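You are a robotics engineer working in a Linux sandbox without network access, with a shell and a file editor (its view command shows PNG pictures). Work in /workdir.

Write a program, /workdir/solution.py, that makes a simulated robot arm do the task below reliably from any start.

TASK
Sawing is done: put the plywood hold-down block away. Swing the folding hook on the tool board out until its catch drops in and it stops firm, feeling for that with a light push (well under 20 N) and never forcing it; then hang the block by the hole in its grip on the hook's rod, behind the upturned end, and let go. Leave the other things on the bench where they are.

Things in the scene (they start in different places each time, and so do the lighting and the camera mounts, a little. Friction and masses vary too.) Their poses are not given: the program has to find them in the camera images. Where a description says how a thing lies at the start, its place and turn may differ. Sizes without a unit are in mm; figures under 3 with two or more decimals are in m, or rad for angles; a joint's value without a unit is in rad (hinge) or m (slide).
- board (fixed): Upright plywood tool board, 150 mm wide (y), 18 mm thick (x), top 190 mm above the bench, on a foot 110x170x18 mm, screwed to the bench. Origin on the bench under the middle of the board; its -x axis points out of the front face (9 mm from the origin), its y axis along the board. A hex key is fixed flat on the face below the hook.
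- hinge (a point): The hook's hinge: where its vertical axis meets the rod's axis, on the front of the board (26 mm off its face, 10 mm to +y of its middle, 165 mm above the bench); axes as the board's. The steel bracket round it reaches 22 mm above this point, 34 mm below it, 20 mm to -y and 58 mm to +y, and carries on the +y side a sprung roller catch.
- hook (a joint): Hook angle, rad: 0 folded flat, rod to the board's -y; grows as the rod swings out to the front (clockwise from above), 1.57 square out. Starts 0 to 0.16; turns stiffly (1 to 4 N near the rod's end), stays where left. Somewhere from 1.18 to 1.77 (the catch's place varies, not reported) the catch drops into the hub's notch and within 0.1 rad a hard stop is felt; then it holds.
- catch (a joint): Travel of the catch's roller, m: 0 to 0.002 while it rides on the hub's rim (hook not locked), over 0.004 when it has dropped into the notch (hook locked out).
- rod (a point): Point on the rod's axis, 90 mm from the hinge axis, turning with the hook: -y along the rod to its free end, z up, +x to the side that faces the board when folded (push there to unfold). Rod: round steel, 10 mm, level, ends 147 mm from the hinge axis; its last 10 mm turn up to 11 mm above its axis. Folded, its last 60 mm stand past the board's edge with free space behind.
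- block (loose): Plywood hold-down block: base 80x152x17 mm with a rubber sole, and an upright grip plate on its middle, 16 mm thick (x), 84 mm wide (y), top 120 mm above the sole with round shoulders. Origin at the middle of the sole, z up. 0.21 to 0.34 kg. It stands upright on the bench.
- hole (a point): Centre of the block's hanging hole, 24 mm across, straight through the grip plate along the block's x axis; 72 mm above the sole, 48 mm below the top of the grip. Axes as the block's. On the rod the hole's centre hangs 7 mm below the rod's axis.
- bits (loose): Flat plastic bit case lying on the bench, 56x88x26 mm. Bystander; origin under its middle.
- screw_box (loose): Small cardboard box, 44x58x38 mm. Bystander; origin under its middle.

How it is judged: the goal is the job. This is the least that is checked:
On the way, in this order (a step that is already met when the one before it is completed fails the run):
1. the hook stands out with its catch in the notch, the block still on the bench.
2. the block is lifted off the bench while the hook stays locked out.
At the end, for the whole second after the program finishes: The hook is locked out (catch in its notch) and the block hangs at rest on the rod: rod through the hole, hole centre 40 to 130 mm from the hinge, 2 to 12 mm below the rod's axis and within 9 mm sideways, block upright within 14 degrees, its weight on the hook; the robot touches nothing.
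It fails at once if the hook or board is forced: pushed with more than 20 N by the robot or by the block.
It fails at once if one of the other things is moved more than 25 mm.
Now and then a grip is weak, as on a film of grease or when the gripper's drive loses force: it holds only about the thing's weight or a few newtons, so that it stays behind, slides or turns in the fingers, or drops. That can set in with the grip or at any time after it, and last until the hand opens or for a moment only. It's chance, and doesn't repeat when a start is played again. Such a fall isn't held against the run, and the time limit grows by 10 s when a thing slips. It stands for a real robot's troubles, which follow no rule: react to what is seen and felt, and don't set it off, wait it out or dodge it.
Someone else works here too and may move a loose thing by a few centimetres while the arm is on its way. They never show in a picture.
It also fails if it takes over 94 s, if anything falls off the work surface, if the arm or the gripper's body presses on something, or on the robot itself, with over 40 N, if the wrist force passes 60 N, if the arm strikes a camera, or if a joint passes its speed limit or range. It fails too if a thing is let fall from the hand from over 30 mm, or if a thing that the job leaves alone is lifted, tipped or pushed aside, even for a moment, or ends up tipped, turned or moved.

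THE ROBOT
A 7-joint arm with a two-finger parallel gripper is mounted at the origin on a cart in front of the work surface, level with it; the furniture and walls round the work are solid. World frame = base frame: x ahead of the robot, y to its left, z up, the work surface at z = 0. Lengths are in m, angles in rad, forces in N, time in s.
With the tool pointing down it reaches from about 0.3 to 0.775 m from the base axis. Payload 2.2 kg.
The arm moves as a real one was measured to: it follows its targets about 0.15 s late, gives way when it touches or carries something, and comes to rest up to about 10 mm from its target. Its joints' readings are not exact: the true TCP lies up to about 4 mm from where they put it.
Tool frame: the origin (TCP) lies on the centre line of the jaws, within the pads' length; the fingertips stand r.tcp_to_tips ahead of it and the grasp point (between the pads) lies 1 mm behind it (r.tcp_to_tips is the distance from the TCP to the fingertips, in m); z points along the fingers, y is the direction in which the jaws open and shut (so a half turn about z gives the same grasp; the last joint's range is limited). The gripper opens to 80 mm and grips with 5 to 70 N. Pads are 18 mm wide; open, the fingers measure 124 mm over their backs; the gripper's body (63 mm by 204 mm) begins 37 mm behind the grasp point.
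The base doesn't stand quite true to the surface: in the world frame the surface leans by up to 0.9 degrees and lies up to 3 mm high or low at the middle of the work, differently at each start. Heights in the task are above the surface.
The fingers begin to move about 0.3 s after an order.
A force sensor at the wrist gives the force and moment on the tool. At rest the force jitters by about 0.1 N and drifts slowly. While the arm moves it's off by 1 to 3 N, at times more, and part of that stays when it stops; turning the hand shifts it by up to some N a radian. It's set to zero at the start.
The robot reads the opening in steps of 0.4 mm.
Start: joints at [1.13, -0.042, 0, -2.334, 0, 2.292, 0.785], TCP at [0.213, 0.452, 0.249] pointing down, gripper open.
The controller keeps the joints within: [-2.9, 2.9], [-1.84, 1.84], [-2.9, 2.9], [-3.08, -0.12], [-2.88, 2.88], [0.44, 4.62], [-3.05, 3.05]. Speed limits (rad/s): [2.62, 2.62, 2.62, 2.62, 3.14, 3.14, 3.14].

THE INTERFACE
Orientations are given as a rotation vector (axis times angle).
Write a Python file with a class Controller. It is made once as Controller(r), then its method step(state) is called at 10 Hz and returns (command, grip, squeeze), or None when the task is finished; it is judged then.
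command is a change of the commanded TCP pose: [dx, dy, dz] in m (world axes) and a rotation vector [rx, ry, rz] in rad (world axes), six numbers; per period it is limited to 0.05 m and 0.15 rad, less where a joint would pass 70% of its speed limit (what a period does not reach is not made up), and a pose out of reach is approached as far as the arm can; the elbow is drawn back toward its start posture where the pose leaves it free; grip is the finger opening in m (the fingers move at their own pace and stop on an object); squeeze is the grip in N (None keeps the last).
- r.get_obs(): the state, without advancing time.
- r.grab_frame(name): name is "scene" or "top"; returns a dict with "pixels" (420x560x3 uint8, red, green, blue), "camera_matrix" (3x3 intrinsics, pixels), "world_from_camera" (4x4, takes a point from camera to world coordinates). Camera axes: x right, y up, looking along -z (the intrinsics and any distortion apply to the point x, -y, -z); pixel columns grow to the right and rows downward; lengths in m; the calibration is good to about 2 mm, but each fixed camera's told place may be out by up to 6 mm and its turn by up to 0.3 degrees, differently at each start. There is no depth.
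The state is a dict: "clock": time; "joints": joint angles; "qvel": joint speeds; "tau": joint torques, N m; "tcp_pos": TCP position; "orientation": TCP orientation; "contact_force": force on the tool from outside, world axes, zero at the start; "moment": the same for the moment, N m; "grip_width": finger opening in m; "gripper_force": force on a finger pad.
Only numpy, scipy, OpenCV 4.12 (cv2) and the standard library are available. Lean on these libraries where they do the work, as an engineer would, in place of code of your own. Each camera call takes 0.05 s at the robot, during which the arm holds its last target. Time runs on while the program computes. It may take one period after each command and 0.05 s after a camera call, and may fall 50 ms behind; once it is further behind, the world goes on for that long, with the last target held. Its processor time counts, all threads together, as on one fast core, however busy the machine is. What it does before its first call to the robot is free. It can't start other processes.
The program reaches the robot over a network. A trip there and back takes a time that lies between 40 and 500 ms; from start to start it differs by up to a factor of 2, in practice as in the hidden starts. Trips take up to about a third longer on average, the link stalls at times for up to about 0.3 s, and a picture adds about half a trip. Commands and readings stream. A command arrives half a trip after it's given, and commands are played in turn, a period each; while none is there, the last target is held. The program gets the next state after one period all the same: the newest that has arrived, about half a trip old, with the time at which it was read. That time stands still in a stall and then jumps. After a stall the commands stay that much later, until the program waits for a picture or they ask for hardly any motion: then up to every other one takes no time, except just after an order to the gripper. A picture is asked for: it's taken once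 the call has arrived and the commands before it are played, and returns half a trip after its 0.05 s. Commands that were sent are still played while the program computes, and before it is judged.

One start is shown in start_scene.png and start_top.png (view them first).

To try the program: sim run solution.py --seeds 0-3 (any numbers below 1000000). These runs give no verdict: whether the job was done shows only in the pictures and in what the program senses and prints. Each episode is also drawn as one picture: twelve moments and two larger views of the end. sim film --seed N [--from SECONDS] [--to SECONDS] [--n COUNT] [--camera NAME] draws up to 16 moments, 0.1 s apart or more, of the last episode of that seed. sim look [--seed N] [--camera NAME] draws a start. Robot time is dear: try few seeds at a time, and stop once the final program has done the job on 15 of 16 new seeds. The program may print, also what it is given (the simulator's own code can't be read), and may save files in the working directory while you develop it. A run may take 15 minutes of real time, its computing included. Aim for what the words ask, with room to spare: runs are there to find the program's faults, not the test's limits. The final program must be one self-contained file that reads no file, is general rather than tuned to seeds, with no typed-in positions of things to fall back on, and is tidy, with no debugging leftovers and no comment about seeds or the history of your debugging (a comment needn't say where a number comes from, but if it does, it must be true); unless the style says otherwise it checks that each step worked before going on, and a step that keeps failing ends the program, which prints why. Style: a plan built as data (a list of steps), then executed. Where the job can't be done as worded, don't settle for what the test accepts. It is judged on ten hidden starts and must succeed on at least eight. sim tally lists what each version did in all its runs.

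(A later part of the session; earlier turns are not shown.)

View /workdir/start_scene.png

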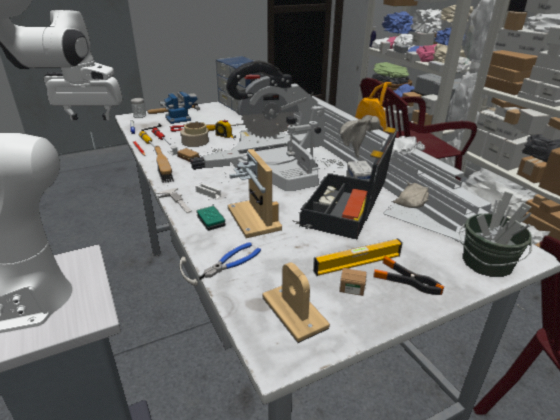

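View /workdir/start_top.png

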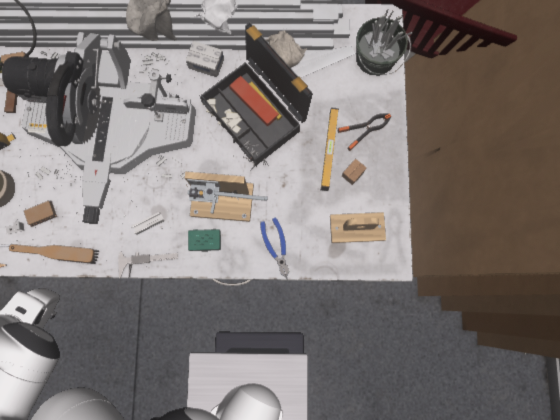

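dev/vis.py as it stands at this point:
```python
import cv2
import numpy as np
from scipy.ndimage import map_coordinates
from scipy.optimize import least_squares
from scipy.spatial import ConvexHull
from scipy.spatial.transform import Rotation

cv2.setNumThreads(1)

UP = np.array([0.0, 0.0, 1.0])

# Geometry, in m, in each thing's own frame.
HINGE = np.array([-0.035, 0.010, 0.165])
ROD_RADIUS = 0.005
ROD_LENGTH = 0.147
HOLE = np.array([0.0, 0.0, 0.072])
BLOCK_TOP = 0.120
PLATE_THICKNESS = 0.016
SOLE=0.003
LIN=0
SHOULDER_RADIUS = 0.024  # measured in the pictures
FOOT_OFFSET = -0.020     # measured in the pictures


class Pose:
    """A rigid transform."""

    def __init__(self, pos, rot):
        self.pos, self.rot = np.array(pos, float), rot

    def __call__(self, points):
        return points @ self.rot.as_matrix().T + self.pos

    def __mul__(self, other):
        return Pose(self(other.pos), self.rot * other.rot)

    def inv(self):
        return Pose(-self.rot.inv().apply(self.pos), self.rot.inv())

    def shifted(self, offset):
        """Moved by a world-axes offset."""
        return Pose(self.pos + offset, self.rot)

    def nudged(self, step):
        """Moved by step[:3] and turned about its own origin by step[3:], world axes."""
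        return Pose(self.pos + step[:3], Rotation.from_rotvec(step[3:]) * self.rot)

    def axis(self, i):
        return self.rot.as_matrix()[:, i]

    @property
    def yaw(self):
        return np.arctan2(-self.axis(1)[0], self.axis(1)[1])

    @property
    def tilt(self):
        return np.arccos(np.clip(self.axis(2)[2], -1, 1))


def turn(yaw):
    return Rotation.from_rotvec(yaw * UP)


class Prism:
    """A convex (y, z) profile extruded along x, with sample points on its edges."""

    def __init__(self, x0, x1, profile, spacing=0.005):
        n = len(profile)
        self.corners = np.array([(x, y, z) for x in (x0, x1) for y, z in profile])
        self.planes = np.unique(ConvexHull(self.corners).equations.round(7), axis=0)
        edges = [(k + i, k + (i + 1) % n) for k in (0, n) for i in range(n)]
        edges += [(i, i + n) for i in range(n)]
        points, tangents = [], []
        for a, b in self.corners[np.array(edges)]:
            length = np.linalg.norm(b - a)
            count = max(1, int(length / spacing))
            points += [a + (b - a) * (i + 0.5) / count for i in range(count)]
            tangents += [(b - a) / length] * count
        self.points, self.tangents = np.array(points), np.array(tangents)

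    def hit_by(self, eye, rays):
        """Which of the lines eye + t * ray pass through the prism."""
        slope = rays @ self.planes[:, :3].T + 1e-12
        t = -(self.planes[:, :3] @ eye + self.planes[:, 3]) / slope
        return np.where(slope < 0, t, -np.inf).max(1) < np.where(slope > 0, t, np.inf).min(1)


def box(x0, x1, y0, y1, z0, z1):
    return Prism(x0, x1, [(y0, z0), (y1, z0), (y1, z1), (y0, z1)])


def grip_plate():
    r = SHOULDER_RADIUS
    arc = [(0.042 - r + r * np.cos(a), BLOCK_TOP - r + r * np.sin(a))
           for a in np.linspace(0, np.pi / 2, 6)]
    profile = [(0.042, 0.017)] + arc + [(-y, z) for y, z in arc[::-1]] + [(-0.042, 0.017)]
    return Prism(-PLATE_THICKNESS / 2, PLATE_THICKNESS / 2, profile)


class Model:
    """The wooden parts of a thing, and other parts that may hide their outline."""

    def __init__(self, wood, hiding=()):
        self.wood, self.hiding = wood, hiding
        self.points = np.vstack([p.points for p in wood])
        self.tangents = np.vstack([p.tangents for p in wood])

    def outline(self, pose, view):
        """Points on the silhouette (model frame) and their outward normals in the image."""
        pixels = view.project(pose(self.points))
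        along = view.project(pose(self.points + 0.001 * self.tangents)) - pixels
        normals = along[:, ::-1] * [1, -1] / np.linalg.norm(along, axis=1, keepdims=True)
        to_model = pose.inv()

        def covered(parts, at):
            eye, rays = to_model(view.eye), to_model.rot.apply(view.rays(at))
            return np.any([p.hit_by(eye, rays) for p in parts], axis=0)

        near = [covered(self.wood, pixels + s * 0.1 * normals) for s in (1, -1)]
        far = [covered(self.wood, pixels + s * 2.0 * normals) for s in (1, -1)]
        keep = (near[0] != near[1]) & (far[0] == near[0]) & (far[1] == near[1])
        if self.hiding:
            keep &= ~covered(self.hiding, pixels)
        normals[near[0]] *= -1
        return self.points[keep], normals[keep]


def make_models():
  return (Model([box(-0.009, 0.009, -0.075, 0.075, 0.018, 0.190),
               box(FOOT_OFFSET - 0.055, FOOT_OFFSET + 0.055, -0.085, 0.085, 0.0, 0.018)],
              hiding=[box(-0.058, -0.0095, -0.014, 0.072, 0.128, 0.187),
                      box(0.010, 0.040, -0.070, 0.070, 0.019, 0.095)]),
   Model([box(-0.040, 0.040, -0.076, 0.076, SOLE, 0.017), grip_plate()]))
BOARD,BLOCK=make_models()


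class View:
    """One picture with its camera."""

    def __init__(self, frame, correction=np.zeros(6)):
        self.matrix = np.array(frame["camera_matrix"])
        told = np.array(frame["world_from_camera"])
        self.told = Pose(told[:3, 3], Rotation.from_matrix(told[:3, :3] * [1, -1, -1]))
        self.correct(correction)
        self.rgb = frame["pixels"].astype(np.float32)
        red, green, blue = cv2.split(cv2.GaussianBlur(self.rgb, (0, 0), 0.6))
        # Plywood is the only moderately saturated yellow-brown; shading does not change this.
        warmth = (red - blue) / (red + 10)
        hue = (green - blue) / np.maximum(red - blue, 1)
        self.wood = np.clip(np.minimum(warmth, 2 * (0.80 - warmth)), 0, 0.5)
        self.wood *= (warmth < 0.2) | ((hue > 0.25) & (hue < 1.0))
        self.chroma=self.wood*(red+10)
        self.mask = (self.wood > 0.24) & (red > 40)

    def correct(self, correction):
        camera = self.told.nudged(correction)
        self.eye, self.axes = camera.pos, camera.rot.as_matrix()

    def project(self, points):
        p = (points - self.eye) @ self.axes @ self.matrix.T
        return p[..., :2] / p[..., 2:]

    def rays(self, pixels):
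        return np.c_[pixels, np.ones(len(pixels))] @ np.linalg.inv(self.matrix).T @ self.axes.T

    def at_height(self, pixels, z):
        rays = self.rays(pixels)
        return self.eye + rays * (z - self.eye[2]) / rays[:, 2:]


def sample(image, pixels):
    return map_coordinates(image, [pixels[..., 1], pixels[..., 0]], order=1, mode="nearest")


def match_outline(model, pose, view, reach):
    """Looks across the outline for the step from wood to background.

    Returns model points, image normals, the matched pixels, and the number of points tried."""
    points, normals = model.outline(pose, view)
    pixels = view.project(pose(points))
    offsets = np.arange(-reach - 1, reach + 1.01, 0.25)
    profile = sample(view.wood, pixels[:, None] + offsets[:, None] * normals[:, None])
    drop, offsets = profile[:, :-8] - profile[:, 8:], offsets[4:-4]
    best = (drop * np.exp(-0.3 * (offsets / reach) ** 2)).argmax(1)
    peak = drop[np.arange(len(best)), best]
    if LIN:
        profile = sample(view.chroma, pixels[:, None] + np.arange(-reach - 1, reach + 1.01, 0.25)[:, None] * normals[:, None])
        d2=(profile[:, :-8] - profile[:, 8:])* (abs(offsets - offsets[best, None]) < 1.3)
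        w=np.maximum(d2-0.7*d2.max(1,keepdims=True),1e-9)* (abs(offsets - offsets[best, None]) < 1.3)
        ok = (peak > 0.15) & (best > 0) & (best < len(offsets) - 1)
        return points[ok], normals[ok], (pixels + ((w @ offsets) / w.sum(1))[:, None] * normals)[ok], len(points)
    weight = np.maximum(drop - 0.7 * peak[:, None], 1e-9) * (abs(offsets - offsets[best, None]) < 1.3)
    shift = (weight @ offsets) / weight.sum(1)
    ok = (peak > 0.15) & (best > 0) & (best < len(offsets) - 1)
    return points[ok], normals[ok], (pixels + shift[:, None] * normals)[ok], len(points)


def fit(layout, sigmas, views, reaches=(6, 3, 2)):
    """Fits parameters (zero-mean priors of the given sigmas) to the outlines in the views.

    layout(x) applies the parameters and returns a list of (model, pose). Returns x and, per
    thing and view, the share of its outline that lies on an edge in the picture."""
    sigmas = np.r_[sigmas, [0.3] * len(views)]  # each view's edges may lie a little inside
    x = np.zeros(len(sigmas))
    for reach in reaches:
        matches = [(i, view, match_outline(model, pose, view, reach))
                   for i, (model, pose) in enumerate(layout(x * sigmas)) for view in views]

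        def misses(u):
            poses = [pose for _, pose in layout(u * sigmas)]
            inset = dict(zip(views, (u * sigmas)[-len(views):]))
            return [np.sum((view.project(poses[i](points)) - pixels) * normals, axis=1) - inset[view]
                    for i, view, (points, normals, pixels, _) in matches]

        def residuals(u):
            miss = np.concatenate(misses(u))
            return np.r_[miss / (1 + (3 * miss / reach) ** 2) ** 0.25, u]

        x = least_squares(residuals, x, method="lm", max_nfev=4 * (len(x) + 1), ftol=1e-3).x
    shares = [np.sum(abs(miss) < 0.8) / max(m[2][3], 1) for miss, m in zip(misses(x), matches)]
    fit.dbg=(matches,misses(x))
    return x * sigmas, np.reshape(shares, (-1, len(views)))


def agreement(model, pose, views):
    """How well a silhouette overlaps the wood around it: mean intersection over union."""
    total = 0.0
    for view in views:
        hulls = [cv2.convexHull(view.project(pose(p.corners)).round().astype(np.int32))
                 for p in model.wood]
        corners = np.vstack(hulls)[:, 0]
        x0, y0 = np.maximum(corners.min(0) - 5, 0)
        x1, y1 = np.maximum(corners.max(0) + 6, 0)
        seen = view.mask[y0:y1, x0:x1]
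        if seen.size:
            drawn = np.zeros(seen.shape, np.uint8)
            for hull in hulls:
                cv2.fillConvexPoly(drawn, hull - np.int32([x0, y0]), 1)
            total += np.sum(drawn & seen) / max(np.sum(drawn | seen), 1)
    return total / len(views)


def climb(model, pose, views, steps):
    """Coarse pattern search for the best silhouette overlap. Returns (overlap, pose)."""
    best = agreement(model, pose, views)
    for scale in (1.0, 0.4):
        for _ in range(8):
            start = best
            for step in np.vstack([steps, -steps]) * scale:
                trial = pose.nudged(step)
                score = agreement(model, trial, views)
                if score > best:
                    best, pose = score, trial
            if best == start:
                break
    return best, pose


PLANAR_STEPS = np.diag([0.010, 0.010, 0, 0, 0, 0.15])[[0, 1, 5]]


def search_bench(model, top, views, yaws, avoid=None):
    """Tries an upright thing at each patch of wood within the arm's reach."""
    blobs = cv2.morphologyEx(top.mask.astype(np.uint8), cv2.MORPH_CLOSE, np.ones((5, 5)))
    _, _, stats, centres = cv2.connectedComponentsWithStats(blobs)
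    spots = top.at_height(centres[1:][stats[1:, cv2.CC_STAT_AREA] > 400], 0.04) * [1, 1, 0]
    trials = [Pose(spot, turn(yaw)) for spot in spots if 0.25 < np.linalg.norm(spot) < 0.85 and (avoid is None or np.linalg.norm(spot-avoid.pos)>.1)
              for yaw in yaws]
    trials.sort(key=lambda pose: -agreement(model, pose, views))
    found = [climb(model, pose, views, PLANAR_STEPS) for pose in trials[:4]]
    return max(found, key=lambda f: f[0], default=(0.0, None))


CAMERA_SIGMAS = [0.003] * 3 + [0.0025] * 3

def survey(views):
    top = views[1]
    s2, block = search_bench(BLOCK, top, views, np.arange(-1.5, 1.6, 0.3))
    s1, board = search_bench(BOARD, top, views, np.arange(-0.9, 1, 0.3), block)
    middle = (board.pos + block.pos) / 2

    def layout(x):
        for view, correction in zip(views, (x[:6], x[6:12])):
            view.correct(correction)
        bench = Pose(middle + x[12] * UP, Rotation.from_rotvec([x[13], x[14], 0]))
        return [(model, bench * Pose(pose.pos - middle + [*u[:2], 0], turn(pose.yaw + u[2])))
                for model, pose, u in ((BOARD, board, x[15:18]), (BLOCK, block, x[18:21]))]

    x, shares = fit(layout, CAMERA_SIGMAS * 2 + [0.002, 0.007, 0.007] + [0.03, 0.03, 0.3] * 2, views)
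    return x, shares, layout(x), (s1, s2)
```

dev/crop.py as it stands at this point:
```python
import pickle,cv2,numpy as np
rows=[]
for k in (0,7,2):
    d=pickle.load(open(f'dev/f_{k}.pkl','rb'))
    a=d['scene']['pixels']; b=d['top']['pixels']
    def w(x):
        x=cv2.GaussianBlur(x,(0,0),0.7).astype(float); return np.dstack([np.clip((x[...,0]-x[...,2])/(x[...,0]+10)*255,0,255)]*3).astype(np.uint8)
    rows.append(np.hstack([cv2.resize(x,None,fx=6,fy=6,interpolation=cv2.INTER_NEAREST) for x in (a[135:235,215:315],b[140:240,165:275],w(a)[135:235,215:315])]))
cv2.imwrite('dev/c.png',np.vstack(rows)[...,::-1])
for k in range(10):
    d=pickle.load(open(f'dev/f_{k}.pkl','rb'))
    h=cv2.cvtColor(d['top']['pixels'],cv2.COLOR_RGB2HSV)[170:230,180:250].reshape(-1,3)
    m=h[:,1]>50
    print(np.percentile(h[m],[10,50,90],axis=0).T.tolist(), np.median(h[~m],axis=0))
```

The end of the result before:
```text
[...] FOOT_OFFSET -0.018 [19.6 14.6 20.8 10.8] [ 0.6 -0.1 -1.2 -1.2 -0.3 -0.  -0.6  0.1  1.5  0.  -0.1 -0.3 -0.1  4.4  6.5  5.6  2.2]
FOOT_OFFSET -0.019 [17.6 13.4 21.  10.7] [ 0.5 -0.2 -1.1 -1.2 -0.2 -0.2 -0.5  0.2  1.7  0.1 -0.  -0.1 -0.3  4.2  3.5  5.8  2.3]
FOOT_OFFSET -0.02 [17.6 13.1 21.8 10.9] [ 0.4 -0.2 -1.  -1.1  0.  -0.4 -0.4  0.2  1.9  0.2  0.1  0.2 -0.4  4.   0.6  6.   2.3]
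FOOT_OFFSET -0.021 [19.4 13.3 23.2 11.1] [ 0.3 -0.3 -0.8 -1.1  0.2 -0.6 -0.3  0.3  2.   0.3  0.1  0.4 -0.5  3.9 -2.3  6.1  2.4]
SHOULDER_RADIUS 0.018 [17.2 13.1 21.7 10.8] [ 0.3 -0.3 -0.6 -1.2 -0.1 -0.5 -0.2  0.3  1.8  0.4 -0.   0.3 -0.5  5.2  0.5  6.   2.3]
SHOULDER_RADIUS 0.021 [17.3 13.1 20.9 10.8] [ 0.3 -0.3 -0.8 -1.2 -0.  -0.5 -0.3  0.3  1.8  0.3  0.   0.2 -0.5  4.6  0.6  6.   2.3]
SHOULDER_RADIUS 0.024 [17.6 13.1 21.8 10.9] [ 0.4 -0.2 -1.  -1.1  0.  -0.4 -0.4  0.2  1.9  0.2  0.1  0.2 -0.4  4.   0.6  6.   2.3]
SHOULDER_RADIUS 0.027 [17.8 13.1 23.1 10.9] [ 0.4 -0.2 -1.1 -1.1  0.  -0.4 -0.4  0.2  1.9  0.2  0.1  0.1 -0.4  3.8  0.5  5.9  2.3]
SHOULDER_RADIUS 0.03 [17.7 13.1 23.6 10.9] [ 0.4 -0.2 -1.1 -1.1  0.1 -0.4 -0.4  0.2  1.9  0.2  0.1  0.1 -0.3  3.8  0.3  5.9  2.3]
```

```bash
cd /workdir; cat > solution.py <<'E'
"""Swings the tool board's hook out to its stop and hangs the hold-down block on it.

Board and block are found by fitting their outlines to both cameras' pictures. The job itself
is the list PLAN at the end of this file. Units are m, rad, N and s.
"""
from collections import deque, namedtuple

import cv2
import numpy as np
from scipy.ndimage import map_coordinates
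from scipy.optimize import least_squares
from scipy.spatial import ConvexHull
from scipy.spatial.transform import Rotation

cv2.setNumThreads(1)

PERIOD = 0.1
UP = np.array([0.0, 0.0, 1.0])

# Shapes, each in its thing's own frame.
HINGE = np.array([-0.035, 0.010, 0.165])
ROD_RADIUS = 0.005
ROD_LENGTH = 0.147
STOP_RANGE = (1.18, 1.87)  # hook angles at which the hard stop can lie
HOLE = np.array([0.0, 0.0, 0.072])
BLOCK_TOP = 0.120
PLATE = 0.016              # thickness of the block's grip plate
SHOULDER_RADIUS = 0.022    # measured in the pictures
FOOT_OFFSET = -0.020       # measured in the pictures

# How the job is done.
TRAVEL_HEIGHT = 0.25       # of the TCP; clears the board
PUSH_RADIUS = 0.120        # from the hinge to where the pad pushes the rod
STRADDLE = 0.036           # jaw opening round the rod
STOP_FORCE = 4.0           # the stop is firm if the push grows by this with no give
PUSH_LIMIT = 12.0
GRIP_HEIGHT = 0.101        # of the TCP above the block's sole
SQUEEZE = 45.0
THREAD_RISE = 0.003        # hole centre above the rod's axis, to clear the upturned end
HANG_DROP = 0.007          # hole centre below the rod's axis when the block hangs
AIM_RADIUS = ROD_LENGTH + PLATE / 2 + 0.025
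HANG_RADIUS = 0.095


# ---------------------------------------------------------------------------------- geometry

class Pose:
    """A rigid transform."""

    def __init__(self, pos, rot):
        self.pos, self.rot = np.array(pos, float), rot

    def __call__(self, points):
        return points @ self.rot.as_matrix().T + self.pos

    def __mul__(self, other):
        return Pose(self(other.pos), self.rot * other.rot)

    def __sub__(self, other):
        """The nudge that takes other to self."""
        return np.r_[self.pos - other.pos, (self.rot * other.rot.inv()).as_rotvec()]

    def nudged(self, step):
        """Moved by step[:3] and turned about its own origin by step[3:], in world axes."""
        return Pose(self.pos + step[:3], Rotation.from_rotvec(step[3:]) * self.rot)

    def shifted(self, offset):
        return Pose(self.pos + offset, self.rot)

    def at_height(self, z):
        return Pose([*self.pos[:2], z], self.rot)

    def inv(self):
        return Pose(-self.rot.inv().apply(self.pos), self.rot.inv())

    def axis(self, i):
        return self.rot.as_matrix()[:, i]

    @property
    def yaw(self):
        return np.arctan2(-self.axis(1)[0], self.axis(1)[1])

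    @property
    def tilt(self):
        return np.arccos(np.clip(self.axis(2)[2], -1, 1))


def turn(yaw):
    return Rotation.from_rotvec(yaw * UP)


norm = np.linalg.norm
LEVEL = turn(0.0)
# Tool pointing down a frame's z axis, with the jaws opening along that frame's x axis.
JAWS_ALONG_X = Rotation.from_matrix([[0, 1, 0], [1, 0, 0], [0, 0, -1]])
GRIP = Pose(GRIP_HEIGHT * UP, JAWS_ALONG_X)  # the tool in the block's frame


def rod_frame(board, angle, radius=0.0):
    """A frame on the rod's axis: -y to the free end, +x to the side that is pushed, z up."""
    return board * Pose(HINGE, turn(-angle)) * Pose([0, -radius, 0], LEVEL)


class Prism:
    """A convex (y, z) profile extruded along x, with sample points on its edges."""

    def __init__(self, x0, x1, profile, spacing=0.005):
        n = len(profile)
        self.corners = np.array([(x, y, z) for x in (x0, x1) for y, z in profile])
        self.planes = np.unique(ConvexHull(self.corners).equations.round(7), axis=0)
        edges = [(k + i, k + (i + 1) % n) for k in (0, n) for i in range(n)]
        edges += [(i, i + n) for i in range(n)]
        points, tangents = [], []
        for a, b in self.corners[np.array(edges)]:
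            count = max(1, int(norm(b - a) / spacing))
            points += [a + (b - a) * (i + 0.5) / count for i in range(count)]
            tangents += [(b - a) / norm(b - a)] * count
        self.points, self.tangents = np.array(points), np.array(tangents)

    def hit_by(self, eye, rays):
        """Which of the lines eye + t * ray pass through the prism."""
        slope = rays @ self.planes[:, :3].T + 1e-12
        t = -(self.planes[:, :3] @ eye + self.planes[:, 3]) / slope
        return np.where(slope < 0, t, -np.inf).max(1) < np.where(slope > 0, t, np.inf).min(1)


def box(x0, x1, y0, y1, z0, z1):
    return Prism(x0, x1, [(y0, z0), (y1, z0), (y1, z1), (y0, z1)])


def grip_plate():
    r = SHOULDER_RADIUS
    side = [(0.042, 0.017)] + [(0.042 - r + r * np.cos(a), BLOCK_TOP - r + r * np.sin(a))
                               for a in np.linspace(0, np.pi / 2, 6)]
    return Prism(-PLATE / 2, PLATE / 2, side + [(-y, z) for y, z in side[::-1]])


class Model:
    """The wooden parts of a thing, and boxes round other parts that may hide their outline."""

    def __init__(self, wood, hiding=()):
        self.wood, self.hiding = wood, hiding
        self.points = np.vstack([p.points for p in wood])
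        self.tangents = np.vstack([p.tangents for p in wood])

    def outline(self, pose, view):
        """Points on the silhouette (model frame) and their outward normals in the picture."""
        pixels = view.project(pose(self.points))
        along = view.project(pose(self.points + 0.001 * self.tangents)) - pixels
        normals = along[:, ::-1] * [1, -1] / norm(along, axis=1, keepdims=True)
        to_model = pose.inv()

        def covered(parts, at):
            eye, rays = to_model(view.eye), to_model.rot.apply(view.rays(at))
            return np.any([p.hit_by(eye, rays) for p in parts], axis=0)

        near = [covered(self.wood, pixels + side * 0.1 * normals) for side in (1, -1)]
        far = [covered(self.wood, pixels + side * 2.0 * normals) for side in (1, -1)]
        keep = (near[0] != near[1]) & (far[0] == near[0]) & (far[1] == near[1])
        if self.hiding:
            keep &= ~covered(self.hiding, pixels)
        normals[near[0]] *= -1
        return self.points[keep], normals[keep]


BOARD = Model([box(-0.009, 0.009, -0.075, 0.075, 0.018, 0.190),
               box(FOOT_OFFSET - 0.055, FOOT_OFFSET + 0.055, -0.085, 0.085, 0.0, 0.018)],
              hiding=[box(-0.058, -0.0095, -0.014, 0.072, 0.128, 0.187),  # hinge bracket
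                      box(0.010, 0.040, -0.070, 0.070, 0.019, 0.095)])    # brace at the back
BLOCK = Model([box(-0.040, 0.040, -0.076, 0.076, 0.003, 0.017), grip_plate()])


# ------------------------------------------------------------------------------------ vision

CAMERAS = ("scene", "top")
CAMERA_SIGMAS = [0.003] * 3 + [0.0025] * 3
PLANAR_STEPS = np.diag([0.010, 0.010, 0, 0, 0, 0.15])[[0, 1, 5]]
FREE_STEPS = np.diag([0.010, 0.010, 0.010, 0.15, 0.15, 0.15])
PLANAR_SIGMAS = [0.02, 0.02, 1e-4, 1e-3, 1e-3, 0.2]
FREE_SIGMAS = [0.02, 0.02, 0.02, 0.2, 0.2, 0.2]

Sighting = namedtuple("Sighting", "pose shares")  # shares: of the outline matched, per view


class View:
    """One picture with its camera."""

    def __init__(self, frame, correction):
        self.matrix = np.array(frame["camera_matrix"])
        told = np.array(frame["world_from_camera"])
        self.told = Pose(told[:3, 3], Rotation.from_matrix(told[:3, :3] * [1, -1, -1]))
        self.correct(correction)
        self.colours = cv2.split(cv2.GaussianBlur(frame["pixels"].astype(np.float32), (0, 0), 0.6))
        red, green, blue = self.colours
        # Plywood is a moderately saturated yellow-brown, whatever its shading.
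        warmth = (red - blue) / (red + 10)
        hue = (green - blue) / np.maximum(red - blue, 1)
        self.wood = np.clip(np.minimum(warmth, 2 * (0.80 - warmth)), 0, 0.5)
        self.wood *= (warmth < 0.2) | ((hue > 0.25) & (hue < 1.0))
        self.mask = (self.wood > 0.24) & (red > 40)

    def correct(self, correction):
        camera = self.told.nudged(correction)
        self.eye, self.axes = camera.pos, camera.rot.as_matrix()

    def project(self, points):
        p = (points - self.eye) @ self.axes @ self.matrix.T
        return p[..., :2] / p[..., 2:]

    def rays(self, pixels):
        return np.c_[pixels, np.ones(len(pixels))] @ np.linalg.inv(self.matrix).T @ self.axes.T

    def wood_spots(self):
        """Places on the bench, within the arm's reach, under large patches of wood."""
        patches = cv2.morphologyEx(self.mask.astype(np.uint8), cv2.MORPH_CLOSE, np.ones((5, 5)))
        _, _, stats, centres = cv2.connectedComponentsWithStats(patches)
        rays = self.rays(centres[1:][stats[1:, cv2.CC_STAT_AREA] > 400])
        spots = (self.eye + rays * (0.04 - self.eye[2]) / rays[:, 2:]) * [1, 1, 0]
        return [spot for spot in spots if 0.25 < norm(spot) < 0.85]

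    def erase(self, model, pose):
        """Takes a known thing out of the wood mask, so that searches pass it over."""
        drawn = draw(hulls(model, pose, self), self.mask.shape)
        self.mask &= cv2.dilate(drawn, np.ones((3, 3))) == 0


def sample(image, pixels):
    return map_coordinates(image, [pixels[..., 1], pixels[..., 0]], order=1, mode="nearest")


def hulls(model, pose, view):
    return [cv2.convexHull(view.project(pose(part.corners)).round().astype(np.int32))
            for part in model.wood]


def draw(polygons, shape, origin=(0, 0)):
    image = np.zeros(shape, np.uint8)
    for polygon in polygons:
        cv2.fillConvexPoly(image, polygon - np.int32(origin), 1)
    return image


def overlap(model, pose, views):
    """Intersection over union of a silhouette and the wood around it, averaged over the views."""
    total = 0.0
    for view in views:
        polygons = hulls(model, pose, view)
        corners = np.vstack(polygons)[:, 0]
        x0, y0 = np.maximum(corners.min(0) - 5, 0)
        x1, y1 = np.maximum(corners.max(0) + 6, 0)
        seen = view.mask[y0:y1, x0:x1]
        if seen.size:
            drawn = draw(polygons, seen.shape, (x0, y0))
            total += np.sum(drawn & seen) / max(np.sum(drawn | seen), 1)
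    return total / len(views)


def climb(model, pose, views, steps):
    """Coarse pattern search for the pose with the best overlap."""
    best = overlap(model, pose, views)
    for scale in (1.0, 0.4):
        for _ in range(8):
            before = best
            for step in np.vstack([steps, -steps]) * scale:
                trial = pose.nudged(step)
                score = overlap(model, trial, views)
                if score > best:
                    best, pose = score, trial
            if best == before:
                break
    return pose


def match_outline(model, pose, view, reach):
    """Looks up to reach pixels across the outline for the step from wood to background.

    Returns the matched model points, their normals and pixels, and how many were tried."""
    points, normals = model.outline(pose, view)
    pixels = view.project(pose(points))
    offsets = np.arange(-reach - 1, reach + 1.01, 0.25)
    profile = sample(view.wood, pixels[:, None] + offsets[:, None] * normals[:, None])
    drop, offsets = profile[:, :-8] - profile[:, 8:], offsets[4:-4]
    best = (drop * np.exp(-0.3 * (offsets / reach) ** 2)).argmax(1)
    peak = drop[np.arange(len(best)), best]
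    weight = np.maximum(drop - 0.7 * peak[:, None], 1e-9)
    weight *= abs(offsets - offsets[best, None]) < 1.3
    pixels += (weight @ offsets / weight.sum(1))[:, None] * normals
    ok = (peak > 0.15) & (best > 0) & (best < len(offsets) - 1)
    return points[ok], normals[ok], pixels[ok], len(points)


def fit(layout, sigmas, views, reaches=(6, 3, 2)):
    """Fits parameters, with zero-mean priors of the given sigmas, to outlines in the views.

    layout(x) returns a list of (model, pose). Returns x and a Sighting of each thing."""
    count = len(sigmas)
    sigmas = np.r_[sigmas, [0.3] * len(views)]  # also fitted: how far inside the edges appear

    def misses(u, matches):
        x = u * sigmas
        poses = [pose for _, pose in layout(x[:count])]
        return [np.sum((views[v].project(poses[i](points)) - pixels) * normals, 1) - x[count + v]
                for i, v, points, normals, pixels, _ in matches]

    def residuals(u, matches, reach):
        miss = np.concatenate(misses(u, matches))
        return np.r_[miss / (1 + (3 * miss / reach) ** 2) ** 0.25, u]

    u = np.zeros(len(sigmas))
    for reach in reaches:
        matches = [(i, v, *match_outline(model, pose, view, reach))
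                   for i, (model, pose) in enumerate(layout((u * sigmas)[:count]))
                   for v, view in enumerate(views)]
        u = least_squares(residuals, u, args=(matches, reach), method="lm", ftol=1e-3,
                          max_nfev=4 * (len(u) + 1)).x
    shares = np.reshape([np.sum(abs(miss) < 0.8) / max(match[-1], 1)
                         for miss, match in zip(misses(u, matches), matches)], (-1, len(views)))
    x = (u * sigmas)[:count]
    return x, [Sighting(pose, share) for (_, pose), share in zip(layout(x), shares)]


def refine(model, pose, views, sigmas):
    """Fits one thing's pose; the sigmas are for moves along and turns about its own axes."""
    def layout(x):
        return [(model, pose * Pose(x[:3], Rotation.from_rotvec(x[3:])))]
    return fit(layout, sigmas, views)[1][0]


def best_of(sightings):
    return max(sightings, key=lambda s: s.shares.sum(), default=Sighting(None, np.zeros(2)))


def search_bench(model, views, yaws, bench, steps=PLANAR_STEPS, sigmas=PLANAR_SIGMAS):
    """Tries the model at every patch of wood on the bench and returns the best Sighting."""
    trials = [bench * Pose(bench.inv()(spot) * [1, 1, 0], turn(yaw))
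              for view in views for spot in view.wood_spots() for yaw in yaws]
    trials.sort(key=lambda pose: -overlap(model, pose, views))
    return best_of(refine(model, climb(model, pose, views, steps), views, sigmas)
                   for pose in trials[:6])


def calibrate(views, board, block):
    """Fits board, block, the bench's lean and both cameras' mounting errors together.

    Returns the camera corrections, the bench's frame, and Sightings of board and block."""
    middle = (board.pos + block.pos) / 2 * [1, 1, 0]

    def bench(x):
        return Pose(middle + x[12] * UP, Rotation.from_rotvec([x[13], x[14], 0]))

    def layout(x):
        views[0].correct(x[:6])
        views[1].correct(x[6:12])
        return [(model, bench(x) * Pose([*((pose.pos - middle)[:2] + u[:2]), 0],
                                        turn(pose.yaw + u[2])))
                for model, pose, u in ((BOARD, board, x[15:18]), (BLOCK, block, x[18:21]))]

    x, sightings = fit(layout, CAMERA_SIGMAS * 2 + [0.002, 0.007, 0.007] + [0.03, 0.03, 0.3] * 2,
                       views)
    return (x[:6], x[6:12]), bench(x), *sightings


def see_hook_angle(view, board, low, high):
    """The angle at which both edges of the rod show best from above, and their contrast."""
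    angles = np.arange(low, high, 0.004)
    outward = np.c_[-np.sin(angles), -np.cos(angles), 0 * angles][:, None]
    across = np.cross(outward, UP)
    axis = HINGE + outward * np.linspace(0.045, ROD_LENGTH - 0.004, 40)[:, None]

    def colour(offset):
        pixels = view.project(board(axis + offset * across))
        return np.stack([sample(channel, pixels) for channel in view.colours], -1)

    left, right = (norm(colour(side * (ROD_RADIUS + 0.002)) - colour(side * (ROD_RADIUS - 0.002)),
                        axis=-1) for side in (1, -1))
    contrast = ((left * right) ** 0.25).mean(1) ** 2
    return angles[contrast.argmax()], contrast.max()


# ------------------------------------------------------------------------------------ motion

class StepFailed(Exception):
    """A step's check failed; resume names the step to go on with, if not the plan's own."""

    def __init__(self, reason, resume=None):
        super().__init__(reason)
        self.resume = resume


def require(condition, reason, resume=None):
    if not condition:
        raise StepFailed(reason, resume)


class Arm:
    """Moves the TCP. Its motions are generators that yield one command per period.

    The arm is soft and its joints stick, so a learnt trim is added to the wanted pose."""

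    LAG = 5  # periods from a command to its effect in the readings

    def __init__(self, state):
        self.state, self.fresh = state, True
        self.forces = deque([np.array(state["contact_force"])], maxlen=3)
        self.zero = np.zeros(3)
        self.wanted = self.sent = self.pose
        self.past = deque([self.wanted], maxlen=self.LAG + 2)
        self.trim = np.zeros(6)
        self.pending = deque(maxlen=self.LAG)
        self.opening, self.holding = state["grip_width"], False

    def read(self, state):
        self.fresh = state["clock"] > self.state["clock"]
        self.state = state
        if self.fresh:
            self.forces.append(np.array(state["contact_force"]))

    @property
    def pose(self):
        return Pose(self.state["tcp_pos"], Rotation.from_rotvec(self.state["orientation"]))

    @property
    def width(self):
        return self.state["grip_width"]

    @property
    def force(self):
        return np.mean(list(self.forces)[-2:], axis=0) - self.zero

    @property
    def still(self):
        return self.fresh and np.abs(self.state["qvel"]).max() < 0.02

    def tare(self):
        self.zero = np.mean(self.forces, axis=0)

    def tick(self, wanted, learn=False):
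        """One period towards the wanted pose."""
        self.wanted = wanted
        self.past.append(wanted)
        change = np.zeros(6)
        if learn and self.fresh:
            error = self.past[-min(self.LAG, len(self.past))] - self.pose
            travel = wanted - self.past[0]
            for part in (slice(0, 3), slice(3, 6)):
                if norm(travel[part]) > 5e-4:  # error along the way is only lag
                    way = travel[part] / norm(travel[part])
                    error[part] -= way * (way @ error[part])
            change = 0.45 * (error - 0.7 * sum(self.pending, np.zeros(6)))
            limit = np.array([0.02] * 3 + [0.06] * 3)
            change = np.clip(self.trim + change, -limit, limit) - self.trim
        self.pending.append(change)
        self.trim += change
        command = wanted.nudged(self.trim) - self.sent
        command /= max(1, norm(command[:3]) / 0.045, norm(command[3:]) / 0.14)
        self.sent = self.sent.nudged(command)
        yield command, self.opening, SQUEEZE
        if self.holding and self.width < PLATE - 0.005:
            self.holding = False
            raise StepFailed("the block has left the fingers", "withdraw")

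    def wait(self, seconds):
        for _ in range(round(seconds / PERIOD)):
            yield from self.tick(self.wanted)

    def rest(self):
        """Waits until the commands sent so far have played out."""
        yield from self.wait(0.4)
        for _ in range(10):
            if self.still:
                return
            yield from self.wait(PERIOD)

    def glide(self, goal, speed=0.25, learn=False, until=lambda: False):
        """Straight move with soft ends. Returns True if until() cut it short."""
        start, step = self.wanted, goal - self.wanted
        count = int(max(norm(step[:3]) / speed, norm(step[3:]) / 0.9) / PERIOD) + 1
        ramp = 6 if speed > 0.1 else 2
        progress = np.cumsum(np.convolve(np.ones(count), np.ones(ramp))) / (count * ramp)
        for share in progress:
            if until():
                return True
            yield from self.tick(start.nudged(share * step), learn)
        return until()

    def settle(self, tolerance, seconds, until=lambda: False):
        """Trims until the TCP is where it is wanted. Returns True if until() cut it short."""
        for i in range(round(seconds / PERIOD)):
            if until():
                return True
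            error = self.wanted - self.pose
            if i > 2 and self.fresh and norm(error[:3]) < tolerance and norm(error[3:]) < 0.02:
                break
            yield from self.tick(self.wanted, learn=i > 2)
        return False

    def feel(self, goal, speed, limit, tolerance=0.002):
        """Moves to the goal, but stops at a resistance over limit. Returns True if it met one."""
        way = goal.pos - self.wanted.pos
        way /= max(norm(way), 1e-9)

        def resisted():
            return -self.force @ way > limit or norm(self.force) > limit + 4

        if ((yield from self.glide(goal, speed, True, resisted))
                or (yield from self.settle(tolerance, 1.5, resisted))):
            yield from self.tick(Pose(self.pose.pos, self.wanted.rot))
            return True
        return False

    def set_jaws(self, opening):
        """Orders an opening and waits until the fingers have stopped."""
        self.opening, self.holding = opening, False
        yield from self.wait(0.6)
        for _ in range(20):
            before = self.width
            yield from self.wait(PERIOD)
            blocked = self.state["gripper_force"] > 1 and abs(self.width - before) < 0.001
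            if self.fresh and (abs(self.width - opening) < 0.002 or blocked and opening == 0):
                return


# --------------------------------------------------------------------------------------- job

class Job:
    """What is known of the scene, and the plan's actions. Each action checks its own result."""

    def __init__(self, robot, arm):
        self.robot, self.arm = robot, arm
        self.home = arm.pose
        self.corrections = (np.zeros(6), np.zeros(6))
        self.bench = self.board = self.block = None  # poses in the world
        self.hook = None                             # the hook's angle
        self.in_hand = None                          # the block in the tool's frame
        self.picked_at = None                        # the block's pose when it was gripped

    def look(self):
        """Takes a picture with each camera and catches up with the readings."""
        views = [View(self.robot.grab_frame(name), correction)
                 for name, correction in zip(CAMERAS, self.corrections)]
        if self.board is not None:
            for view in views:
                view.erase(BOARD, self.board)
        yield from self.arm.wait(PERIOD)
        return views

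    def rise(self):
        if self.arm.wanted.pos[2] < TRAVEL_HEIGHT:
            yield from self.arm.glide(self.arm.wanted.at_height(TRAVEL_HEIGHT), 0.15)

    def survey(self):
        self.board = None
        views = yield from self.look()
        flat = Pose(np.zeros(3), LEVEL)
        loose = [0.02, 0.02, 0.01, 0.02, 0.02, 0.2]
        block = search_bench(BLOCK, views, np.arange(-1.5, 1.6, 0.3), flat, sigmas=loose)
        require(block.pose is not None, "no block in the pictures")
        for view in views:
            view.erase(BLOCK, block.pose)
        board = search_bench(BOARD, views, np.arange(-0.9, 1.0, 0.3), flat, sigmas=loose)
        require(board.pose is not None, "no tool board in the pictures")
        corrections, bench, board, block = calibrate(views, board.pose, block.pose)
        require(min(board.shares.mean(), block.shares.mean()) > 0.6,
                "board and block do not match the pictures")
        self.corrections, self.bench = corrections, bench
        self.board, self.block = board.pose, block.pose
        self.hook, contrast = see_hook_angle(views[1], self.board, -0.05, 0.25)
        require(contrast > 8, "the folded rod cannot be seen")

    # The hook

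    def pusher(self, angle, offset=STRADDLE / 2 - ROD_RADIUS):
        """Tool pose astride the rod; by default with the rear pad just touching it."""
        return rod_frame(self.board, angle, PUSH_RADIUS) * Pose([-offset, 0, -0.002], JAWS_ALONG_X)

    def felt_angle(self):
        """The hook's angle if the rear pad is touching the rod."""
        x, y, _ = self.board.inv()(self.arm.pose.pos) - HINGE
        return np.arctan2(-x, -y) - np.arcsin((STRADDLE / 2 - ROD_RADIUS) / np.hypot(x, y))

    def push(self):
        return self.arm.force @ rod_frame(self.board, self.felt_angle()).axis(0)

    def straddle_rod(self):
        arm, goal = self.arm, self.pusher(self.hook, 0)
        yield from self.rise()
        arm.opening = STRADDLE
        yield from arm.glide(goal.at_height(TRAVEL_HEIGHT), 0.35)
        yield from arm.glide(goal.shifted(0.035 * UP), 0.12)
        yield from arm.settle(0.003, 1.5)
        arm.tare()
        require(not (yield from arm.feel(goal, 0.04, 5.0, 0.003)), "a finger landed on something")

    def swing_hook(self):
        """Swings briskly to well short of the earliest stop, then eases off to zero the sensor."""
        arm, end = self.arm, STOP_RANGE[0] - 0.12
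        if self.hook < end:
            arm.tare()
            yield from arm.glide(self.pusher(self.hook), 0.04)
            for angle in np.arange(self.hook, end, 0.035):
                yield from arm.tick(self.pusher(angle), learn=True)
                if self.push() > PUSH_LIMIT - 2:
                    break
            yield from arm.rest()
            self.hook = self.felt_angle()
            yield from arm.glide(self.pusher(self.hook - 0.05), 0.06)
            require(self.hook > end - 0.25, "the hook jams before it is out")
        yield from arm.rest()
        arm.tare()

    def feel_stop(self):
        """Pushes on slowly until the force builds up while the rod gives no further."""
        arm, angle = self.arm, self.hook - 0.04
        trail = []
        firm = False
        while not firm and angle < STOP_RANGE[1] + 0.35:
            self.hook, push = self.felt_angle(), self.push()
            if push > PUSH_LIMIT:
                break
            trail.append((self.hook, push))
            growth = push - min(f for a, f in trail if a > self.hook - 0.02)
            firm = growth > STOP_FORCE and push > 7.0
            if arm.fresh:
                angle += PERIOD * np.interp(push, [4.5, 7.5], [0.13, 0.04])
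            yield from arm.tick(self.pusher(angle), learn=push < 5.0)
        yield from arm.wait(0.4)
        holds = abs(self.felt_angle() - self.hook) < 0.015 and self.push() > 5.5
        self.hook = self.felt_angle()
        yield from arm.glide(self.pusher(self.hook, 0.003), 0.06)
        yield from arm.rest()
        require(holds, "no firm stop was felt")
        require(STOP_RANGE[0] - 0.08 < self.hook < STOP_RANGE[1] + 0.08,
                f"the hook stops at {self.hook:.2f} rad, where the catch cannot be")

    def leave_hook(self):
        """Goes over the block, from where the top camera can confirm that the hook is out."""
        yield from self.rise()
        self.arm.opening = 0.07
        yield from self.arm.glide((self.block * GRIP).at_height(TRAVEL_HEIGHT), 0.3)
        views = yield from self.look()
        felt = self.hook
        self.hook, contrast = see_hook_angle(views[1], self.board, -0.05, STOP_RANGE[1] + 0.1)
        require(contrast > 8 and abs(self.hook - felt) < 0.12,
                f"the rod is seen at {self.hook:.2f} rad but its stop was felt at {felt:.2f}")

    # The block

    def track_block(self):
        """Finds the standing block near where it was; returns how far its grip has moved."""
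        views = yield from self.look()
        seen = best_of(refine(BLOCK, guess, views, PLANAR_SIGMAS)
                       for guess in (self.block, climb(BLOCK, self.block, views, PLANAR_STEPS)))
        require(seen.shares.max() > 0.5, "the block is not where it was", "withdraw")
        moved = seen.pose * GRIP - self.block * GRIP
        self.block = seen.pose
        return norm(moved[:3]) + 0.05 * norm(moved[3:])

    def reach_block(self):
        arm, above = self.arm, Pose(0.055 * UP, LEVEL) * GRIP
        arm.opening = 0.07
        if norm((self.block * above).pos[:2] - arm.wanted.pos[:2]) > 0.02:
            yield from self.rise()
            yield from arm.glide((self.block * above).at_height(TRAVEL_HEIGHT), 0.3)
        yield from arm.glide(self.block * above, 0.15)
        if (yield from self.track_block()) > 0.002:
            yield from arm.glide(self.block * above, 0.12)
        yield from arm.settle(0.004, 1.0)
        arm.tare()
        require(not (yield from arm.feel(self.block * GRIP, 0.05, 6.0)),
                "a finger landed on the block")
        require((yield from self.track_block()) < 0.006, "the block was moved")

    def grip_block(self):
        arm = self.arm
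        yield from arm.set_jaws(0.0)
        yield from arm.wait(0.2)
        require(abs(arm.width - PLATE) < 0.003, "the fingers did not close on the grip plate",
                "withdraw")
        arm.holding = True
        self.picked_at, self.in_hand = self.block, GRIP.inv()

    def see_held_block(self):
        """Measures the block in the fingers. Returns its move in its own frame since last seen."""
        yield from self.arm.rest()
        views = yield from self.look()
        expected = self.arm.pose * self.in_hand
        sigmas = [0.004, 0.01, 0.01, 0.2, 0.015, 0.015]  # the pads leave it free only in their plane
        steps = np.array([np.r_[0.008 * expected.axis(1), 0, 0, 0], np.r_[0.008 * UP, 0, 0, 0],
                          np.r_[0.012 * expected.axis(1), 0.12 * expected.axis(0)]])
        seen = best_of(refine(BLOCK, guess, views, sigmas)
                       for guess in (expected, climb(BLOCK, expected, views, steps)))
        require(seen.shares.max() > 0.4, "the block is not seen in the fingers", "put back")
        self.in_hand = self.arm.pose.inv() * seen.pose
        slip = GRIP * self.in_hand * GRIP - GRIP
        require(slip[2] > -0.012 and abs(slip[1]) < 0.015 and norm(slip[3:]) < 0.2,
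                "the block has slipped in the fingers", "put back")
        return seen.pose

    def threading(self, radius, rise=THREAD_RISE, side=0.0):
        """Tool pose that holds the block square to the rod, its hole at radius from the hinge."""
        hole = rod_frame(self.board, self.hook, radius) * Pose([side, 0, rise], turn(np.pi / 2))
        if hole.axis(0) @ (self.arm.wanted * self.in_hand).axis(0) < 0:
            hole = hole * Pose(np.zeros(3), turn(np.pi))
        return hole * Pose(-HOLE, LEVEL) * self.in_hand.inv()

    def lift_block(self):
        arm = self.arm
        level = Pose(self.block.pos, turn(self.block.yaw)) * GRIP
        yield from arm.glide(level.at_height(self.threading(AIM_RADIUS).pos[2]), 0.11)
        yield from self.see_held_block()

    def carry_block(self):
        """Brings the block in from the side, so that its plate passes clear of the rod's end."""
        yield from self.arm.glide(self.threading(AIM_RADIUS + 0.005, side=0.06), 0.2)
        yield from self.arm.glide(self.threading(AIM_RADIUS), 0.12)

    def aim_hole(self):
        arm = self.arm
        yield from arm.glide(self.threading(AIM_RADIUS), 0.05)
        yield from arm.settle(0.003, 1.0)
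        yield from self.see_held_block()
        yield from arm.glide(self.threading(AIM_RADIUS), 0.05)
        yield from arm.glide(self.threading(ROD_LENGTH + PLATE / 2 + 0.007), 0.025, learn=True)
        yield from arm.settle(0.001, 2.5)
        require(norm((arm.wanted - arm.pose)[:3]) < 0.003, "the arm does not settle at the rod")

    def thread_block(self):
        arm = self.arm
        arm.tare()
        require(not (yield from arm.feel(self.threading(HANG_RADIUS), 0.02, 4.5, 0.004)),
                "the rod does not go into the hole")

    def lower_block(self):
        """Lowers until the rod is felt to take the block's weight."""
        arm = self.arm
        yield from arm.rest()
        arm.tare()
        lowest = self.threading(HANG_RADIUS, -HANG_DROP - 0.025)
        landed = yield from arm.glide(lowest, 0.012, until=lambda: arm.force[2] > 2.0)
        yield from arm.rest()
        require(landed and arm.force[2] > 1.0, "the rod does not take the block's weight")

    def release_block(self):
        arm = self.arm
        yield from arm.set_jaws(PLATE + 0.024)
        require(arm.width > PLATE + 0.015, "the fingers did not open")
        yield from arm.glide(arm.wanted.shifted(0.045 * UP), 0.06)
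        yield from arm.glide(arm.wanted.shifted(0.06 * UP), 0.15)

    def check_hanging(self):
        yield from self.arm.wait(0.8)
        views = yield from self.look()
        rod = rod_frame(self.board, self.hook)
        hanging = rod * Pose([0, -HANG_RADIUS, -HANG_DROP] - HOLE, turn(np.pi / 2))
        seen = best_of(refine(BLOCK, guess, views, [0.02, 0.01, 0.005, 0.1, 0.05, 0.2])
                       for guess in (hanging, climb(BLOCK, hanging, views, FREE_STEPS)))
        side, along, height = rod.inv()(seen.pose(HOLE))
        require(seen.shares.max() > 0.4 and abs(side) < 0.012 and 0.03 < -along < 0.135
                and abs(height + HANG_DROP) < 0.008, "the block does not hang on the rod")
        print(f"The block hangs {-along * 1000:.0f} mm from the hinge, hole {-height * 1000:.1f} mm"
              f" below the rod's axis and {side * 1000:.1f} mm aside, tilted"
              f" {np.degrees(seen.pose.tilt):.1f} degrees; hook at {self.hook:.2f} rad.")

    # Recovery

    def put_back(self):
        """Stands a badly held block back where it came from."""
        arm = self.arm
        goal = Pose(self.picked_at.pos, turn(self.picked_at.yaw)) * self.in_hand.inv()
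        if norm(goal.pos[:2] - arm.wanted.pos[:2]) > 0.05:
            yield from arm.glide(self.threading(AIM_RADIUS + 0.005, side=0.06), 0.12)
        yield from arm.glide(goal.at_height(arm.wanted.pos[2]), 0.2)
        yield from arm.glide(goal.shifted(0.025 * UP), 0.11)
        yield from arm.rest()
        arm.tare()
        landed = yield from arm.feel(goal.shifted(-0.03 * UP), 0.025, 5.0)
        require(landed, "the bench was not felt under the block")
        yield from arm.set_jaws(0.07)
        self.block = self.picked_at

    def withdraw(self):
        """Opens the hand and clears the cameras' view of the bench."""
        yield from self.arm.set_jaws(max(self.arm.width, PLATE + 0.024))
        yield from self.rise()

    def find_block(self):
        for stand_off in (False, True):
            if stand_off:
                yield from self.arm.glide(self.home, 0.35)
            yield from self.arm.rest()
            views = yield from self.look()
            yaws = np.arange(-1.5, 1.6, 0.3)
            seen = search_bench(BLOCK, views, yaws, self.bench)
            if seen.shares.max() < 0.75:
                seen = best_of([seen, search_bench(BLOCK, views, yaws, self.bench,
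                                                   FREE_STEPS, FREE_SIGMAS)])
            if seen.shares.max() > 0.7 or seen.shares.min() > 0.5:
                require(seen.pose.tilt < 0.6, "the block has fallen over")
                flip = np.pi * (abs(seen.pose.yaw) > np.pi / 2)
                self.block = seen.pose * Pose(np.zeros(3), turn(flip))
                return
        raise StepFailed("the block is not seen standing on the bench")


# A step runs its action and goes on to `then`; if a check fails it goes to `retry` instead.
Step = namedtuple("Step", "name action then retry")
MAX_FAILURES = 3  # of any one step

PLAN = [
    Step("survey", Job.survey, "straddle", "survey"),
    Step("straddle", Job.straddle_rod, "swing", "straddle"),
    Step("swing", Job.swing_hook, "feel stop", "swing"),
    Step("feel stop", Job.feel_stop, "leave hook", "swing"),
    Step("leave hook", Job.leave_hook, "reach", "straddle"),
    Step("reach", Job.reach_block, "grip", "reach"),
    Step("grip", Job.grip_block, "lift", "withdraw"),
    Step("lift", Job.lift_block, "carry", "put back"),
    Step("carry", Job.carry_block, "aim", "put back"),
    Step("aim", Job.aim_hole, "thread", "aim"),
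    Step("thread", Job.thread_block, "lower", "aim"),
    Step("lower", Job.lower_block, "release", "lower"),
    Step("release", Job.release_block, "check", "release"),
    Step("check", Job.check_hanging, None, "withdraw"),
    # Reached only after a failure.
    Step("put back", Job.put_back, "reach", "put back"),
    Step("withdraw", Job.withdraw, "find block", "withdraw"),
    Step("find block", Job.find_block, "reach", "find block"),
]


def execute(plan, job):
    steps = {step.name: step for step in plan}
    failures = dict.fromkeys(steps, 0)
    name = plan[0].name
    while name is not None:
        step = steps[name]
        try:
            yield from step.action(job)
            name = step.then
        except StepFailed as failure:
            failures[step.name] += 1
            print(f"{job.arm.state['clock']:.1f} s, step '{step.name}': {failure}")
            if failures[step.name] >= MAX_FAILURES:
                print(f"Giving up: step '{step.name}' keeps failing.")
                return
            name = failure.resume or step.retry


class Controller:
    def __init__(self, r):
        self.robot = r
        self.job = self.commands = None

    def step(self, state):
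        if self.job is None:
            self.job = Job(self.robot, Arm(state))
            self.commands = execute(PLAN, self.job)
        else:
            self.job.arm.read(state)
        return next(self.commands, None)
E
cat > dev/tail.py <<'E'

import pickle as _p, time as _t
_LOG=dict(t=[],frames=[],ev=[])
_cur=['']
def _wrap(s):
    def act(job):
        _cur[0]=s.name; _LOG['ev'].append((job.arm.state['clock'],s.name))
        yield from s.action(job)
    return s._replace(action=act)
PLAN=[_wrap(s) for s in PLAN]
class _R:
    def __init__(s,r): s.r=r
    def grab_frame(s,n):
        f=s.r.grab_frame(n); _LOG['frames'].append((len(_LOG['t']),_cur[0],n,f)); return f
def _P(p): return None if p is None else np.r_[p.pos,p.rot.as_rotvec()]
_C=Controller
class Controller(_C):
    def __init__(s,r): super().__init__(_R(r))
    def step(s,st):
        try: out=super().step(st)
        except Exception:
            import traceback; traceback.print_exc(); print(traceback.format_exc()); out=None
        j=s.job;a=j.arm
        _LOG['t'].append(dict(st=st,step=_cur[0],wanted=_P(a.wanted),trim=a.trim.copy(),force=a.force,hook=j.hook,board=_P(j.board),block=_P(j.block),in_hand=_P(j.in_hand),felt=j.felt_angle() if j.board and 'st' in _cur[0]+'' or _cur[0]=='swing' else 0,push=j.push() if _cur[0] in('swing','feel stop') else 0))
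        if out is None or st['clock']>92.5:
            _LOG['corr']=j.corrections; _LOG['bench']=_P(j.bench)
            _p.dump(_LOG,open('/workdir/dev/last.pkl','wb'))
            if out is None: print(' '.join(f'{n}@{t:.1f}' for t,n in _LOG['ev']))
        return out
E
cat > dev/run.sh <<'E'
cd /workdir; cat solution.py dev/tail.py $EXTRA > dev/logged.py
for s in "$@"; do rm -f dev/last.pkl; sim run dev/logged.py --seeds $s; mv dev/last.pkl dev/log_$s.pkl; done
E
cat > dev/t3.py <<'E'
import sys,pickle,time; sys.path.insert(0,'.')
from solution import *
np.set_printoptions(precision=3,suppress=True,linewidth=170)
class R:
    def grab_frame(s,n): return d[n]
st=pickle.load(open('dev/f_0.pkl','rb'))['state']
for k in range(10):
    d=pickle.load(open(f'dev/f_{k}.pkl','rb'))
    j=Job(R(),Arm(st)); t=time.process_time(); list(j.survey())
    v=View(d['top'],j.corrections[1])
    print(k,round(time.process_time()-t,2),j.board.pos,round(j.board.yaw,2),j.block.pos,round(j.block.yaw,2),np.array([see_hook_angle(v,j.board,-.05,.25),see_hook_angle(v,j.board,.4,2)]).ravel())
E
python3 dev/t3.py
```

```text
0 0.27 [ 0.607  0.108 -0.001] 0.19 [ 0.448 -0.258 -0.001] -0.33 [ 0.054 60.752  1.416 12.311]
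1 0.25 [0.623 0.066 0.002] -0.22 [ 0.528 -0.333 -0.002] 0.32 [ 0.13  45.354  0.596 10.256]
2 0.28 [0.642 0.098 0.002] -0.19 [ 0.571 -0.309 -0.003] 0.49 [ 0.098 56.803  0.508 11.288]
3 0.25 [ 0.612  0.075 -0.001] -0.08 [ 0.543 -0.267 -0.002] 0.36 [ 0.146 51.8    0.544 10.577]
4 0.24 [ 0.609  0.102 -0.001] -0.19 [ 0.537 -0.341  0.   ] 0.31 [ 0.098 49.047  0.556 10.451]
5 0.25 [0.603 0.106 0.001] -0.2 [ 0.484 -0.271 -0.002] -0.59 [ 0.102 55.932  0.476  7.786]
6 0.26 [0.574 0.114 0.001] -0.05 [ 0.455 -0.325 -0.   ] -0.25 [ 0.154 33.372  0.996  7.073]
7 0.25 [0.568 0.094 0.002] -0.12 [ 0.53  -0.323 -0.003] 0.19 [ 0.062 56.417  1.16   9.994]
8 0.27 [ 0.638  0.139 -0.001] 0.12 [ 0.567 -0.341  0.   ] -0.01 [ 0.11  51.804  0.596  7.711]
9 0.26 [ 0.639  0.01  -0.   ] 0.12 [ 0.517 -0.239  0.   ] -0.06 [ 0.122 48.936  1.312 12.316]
```

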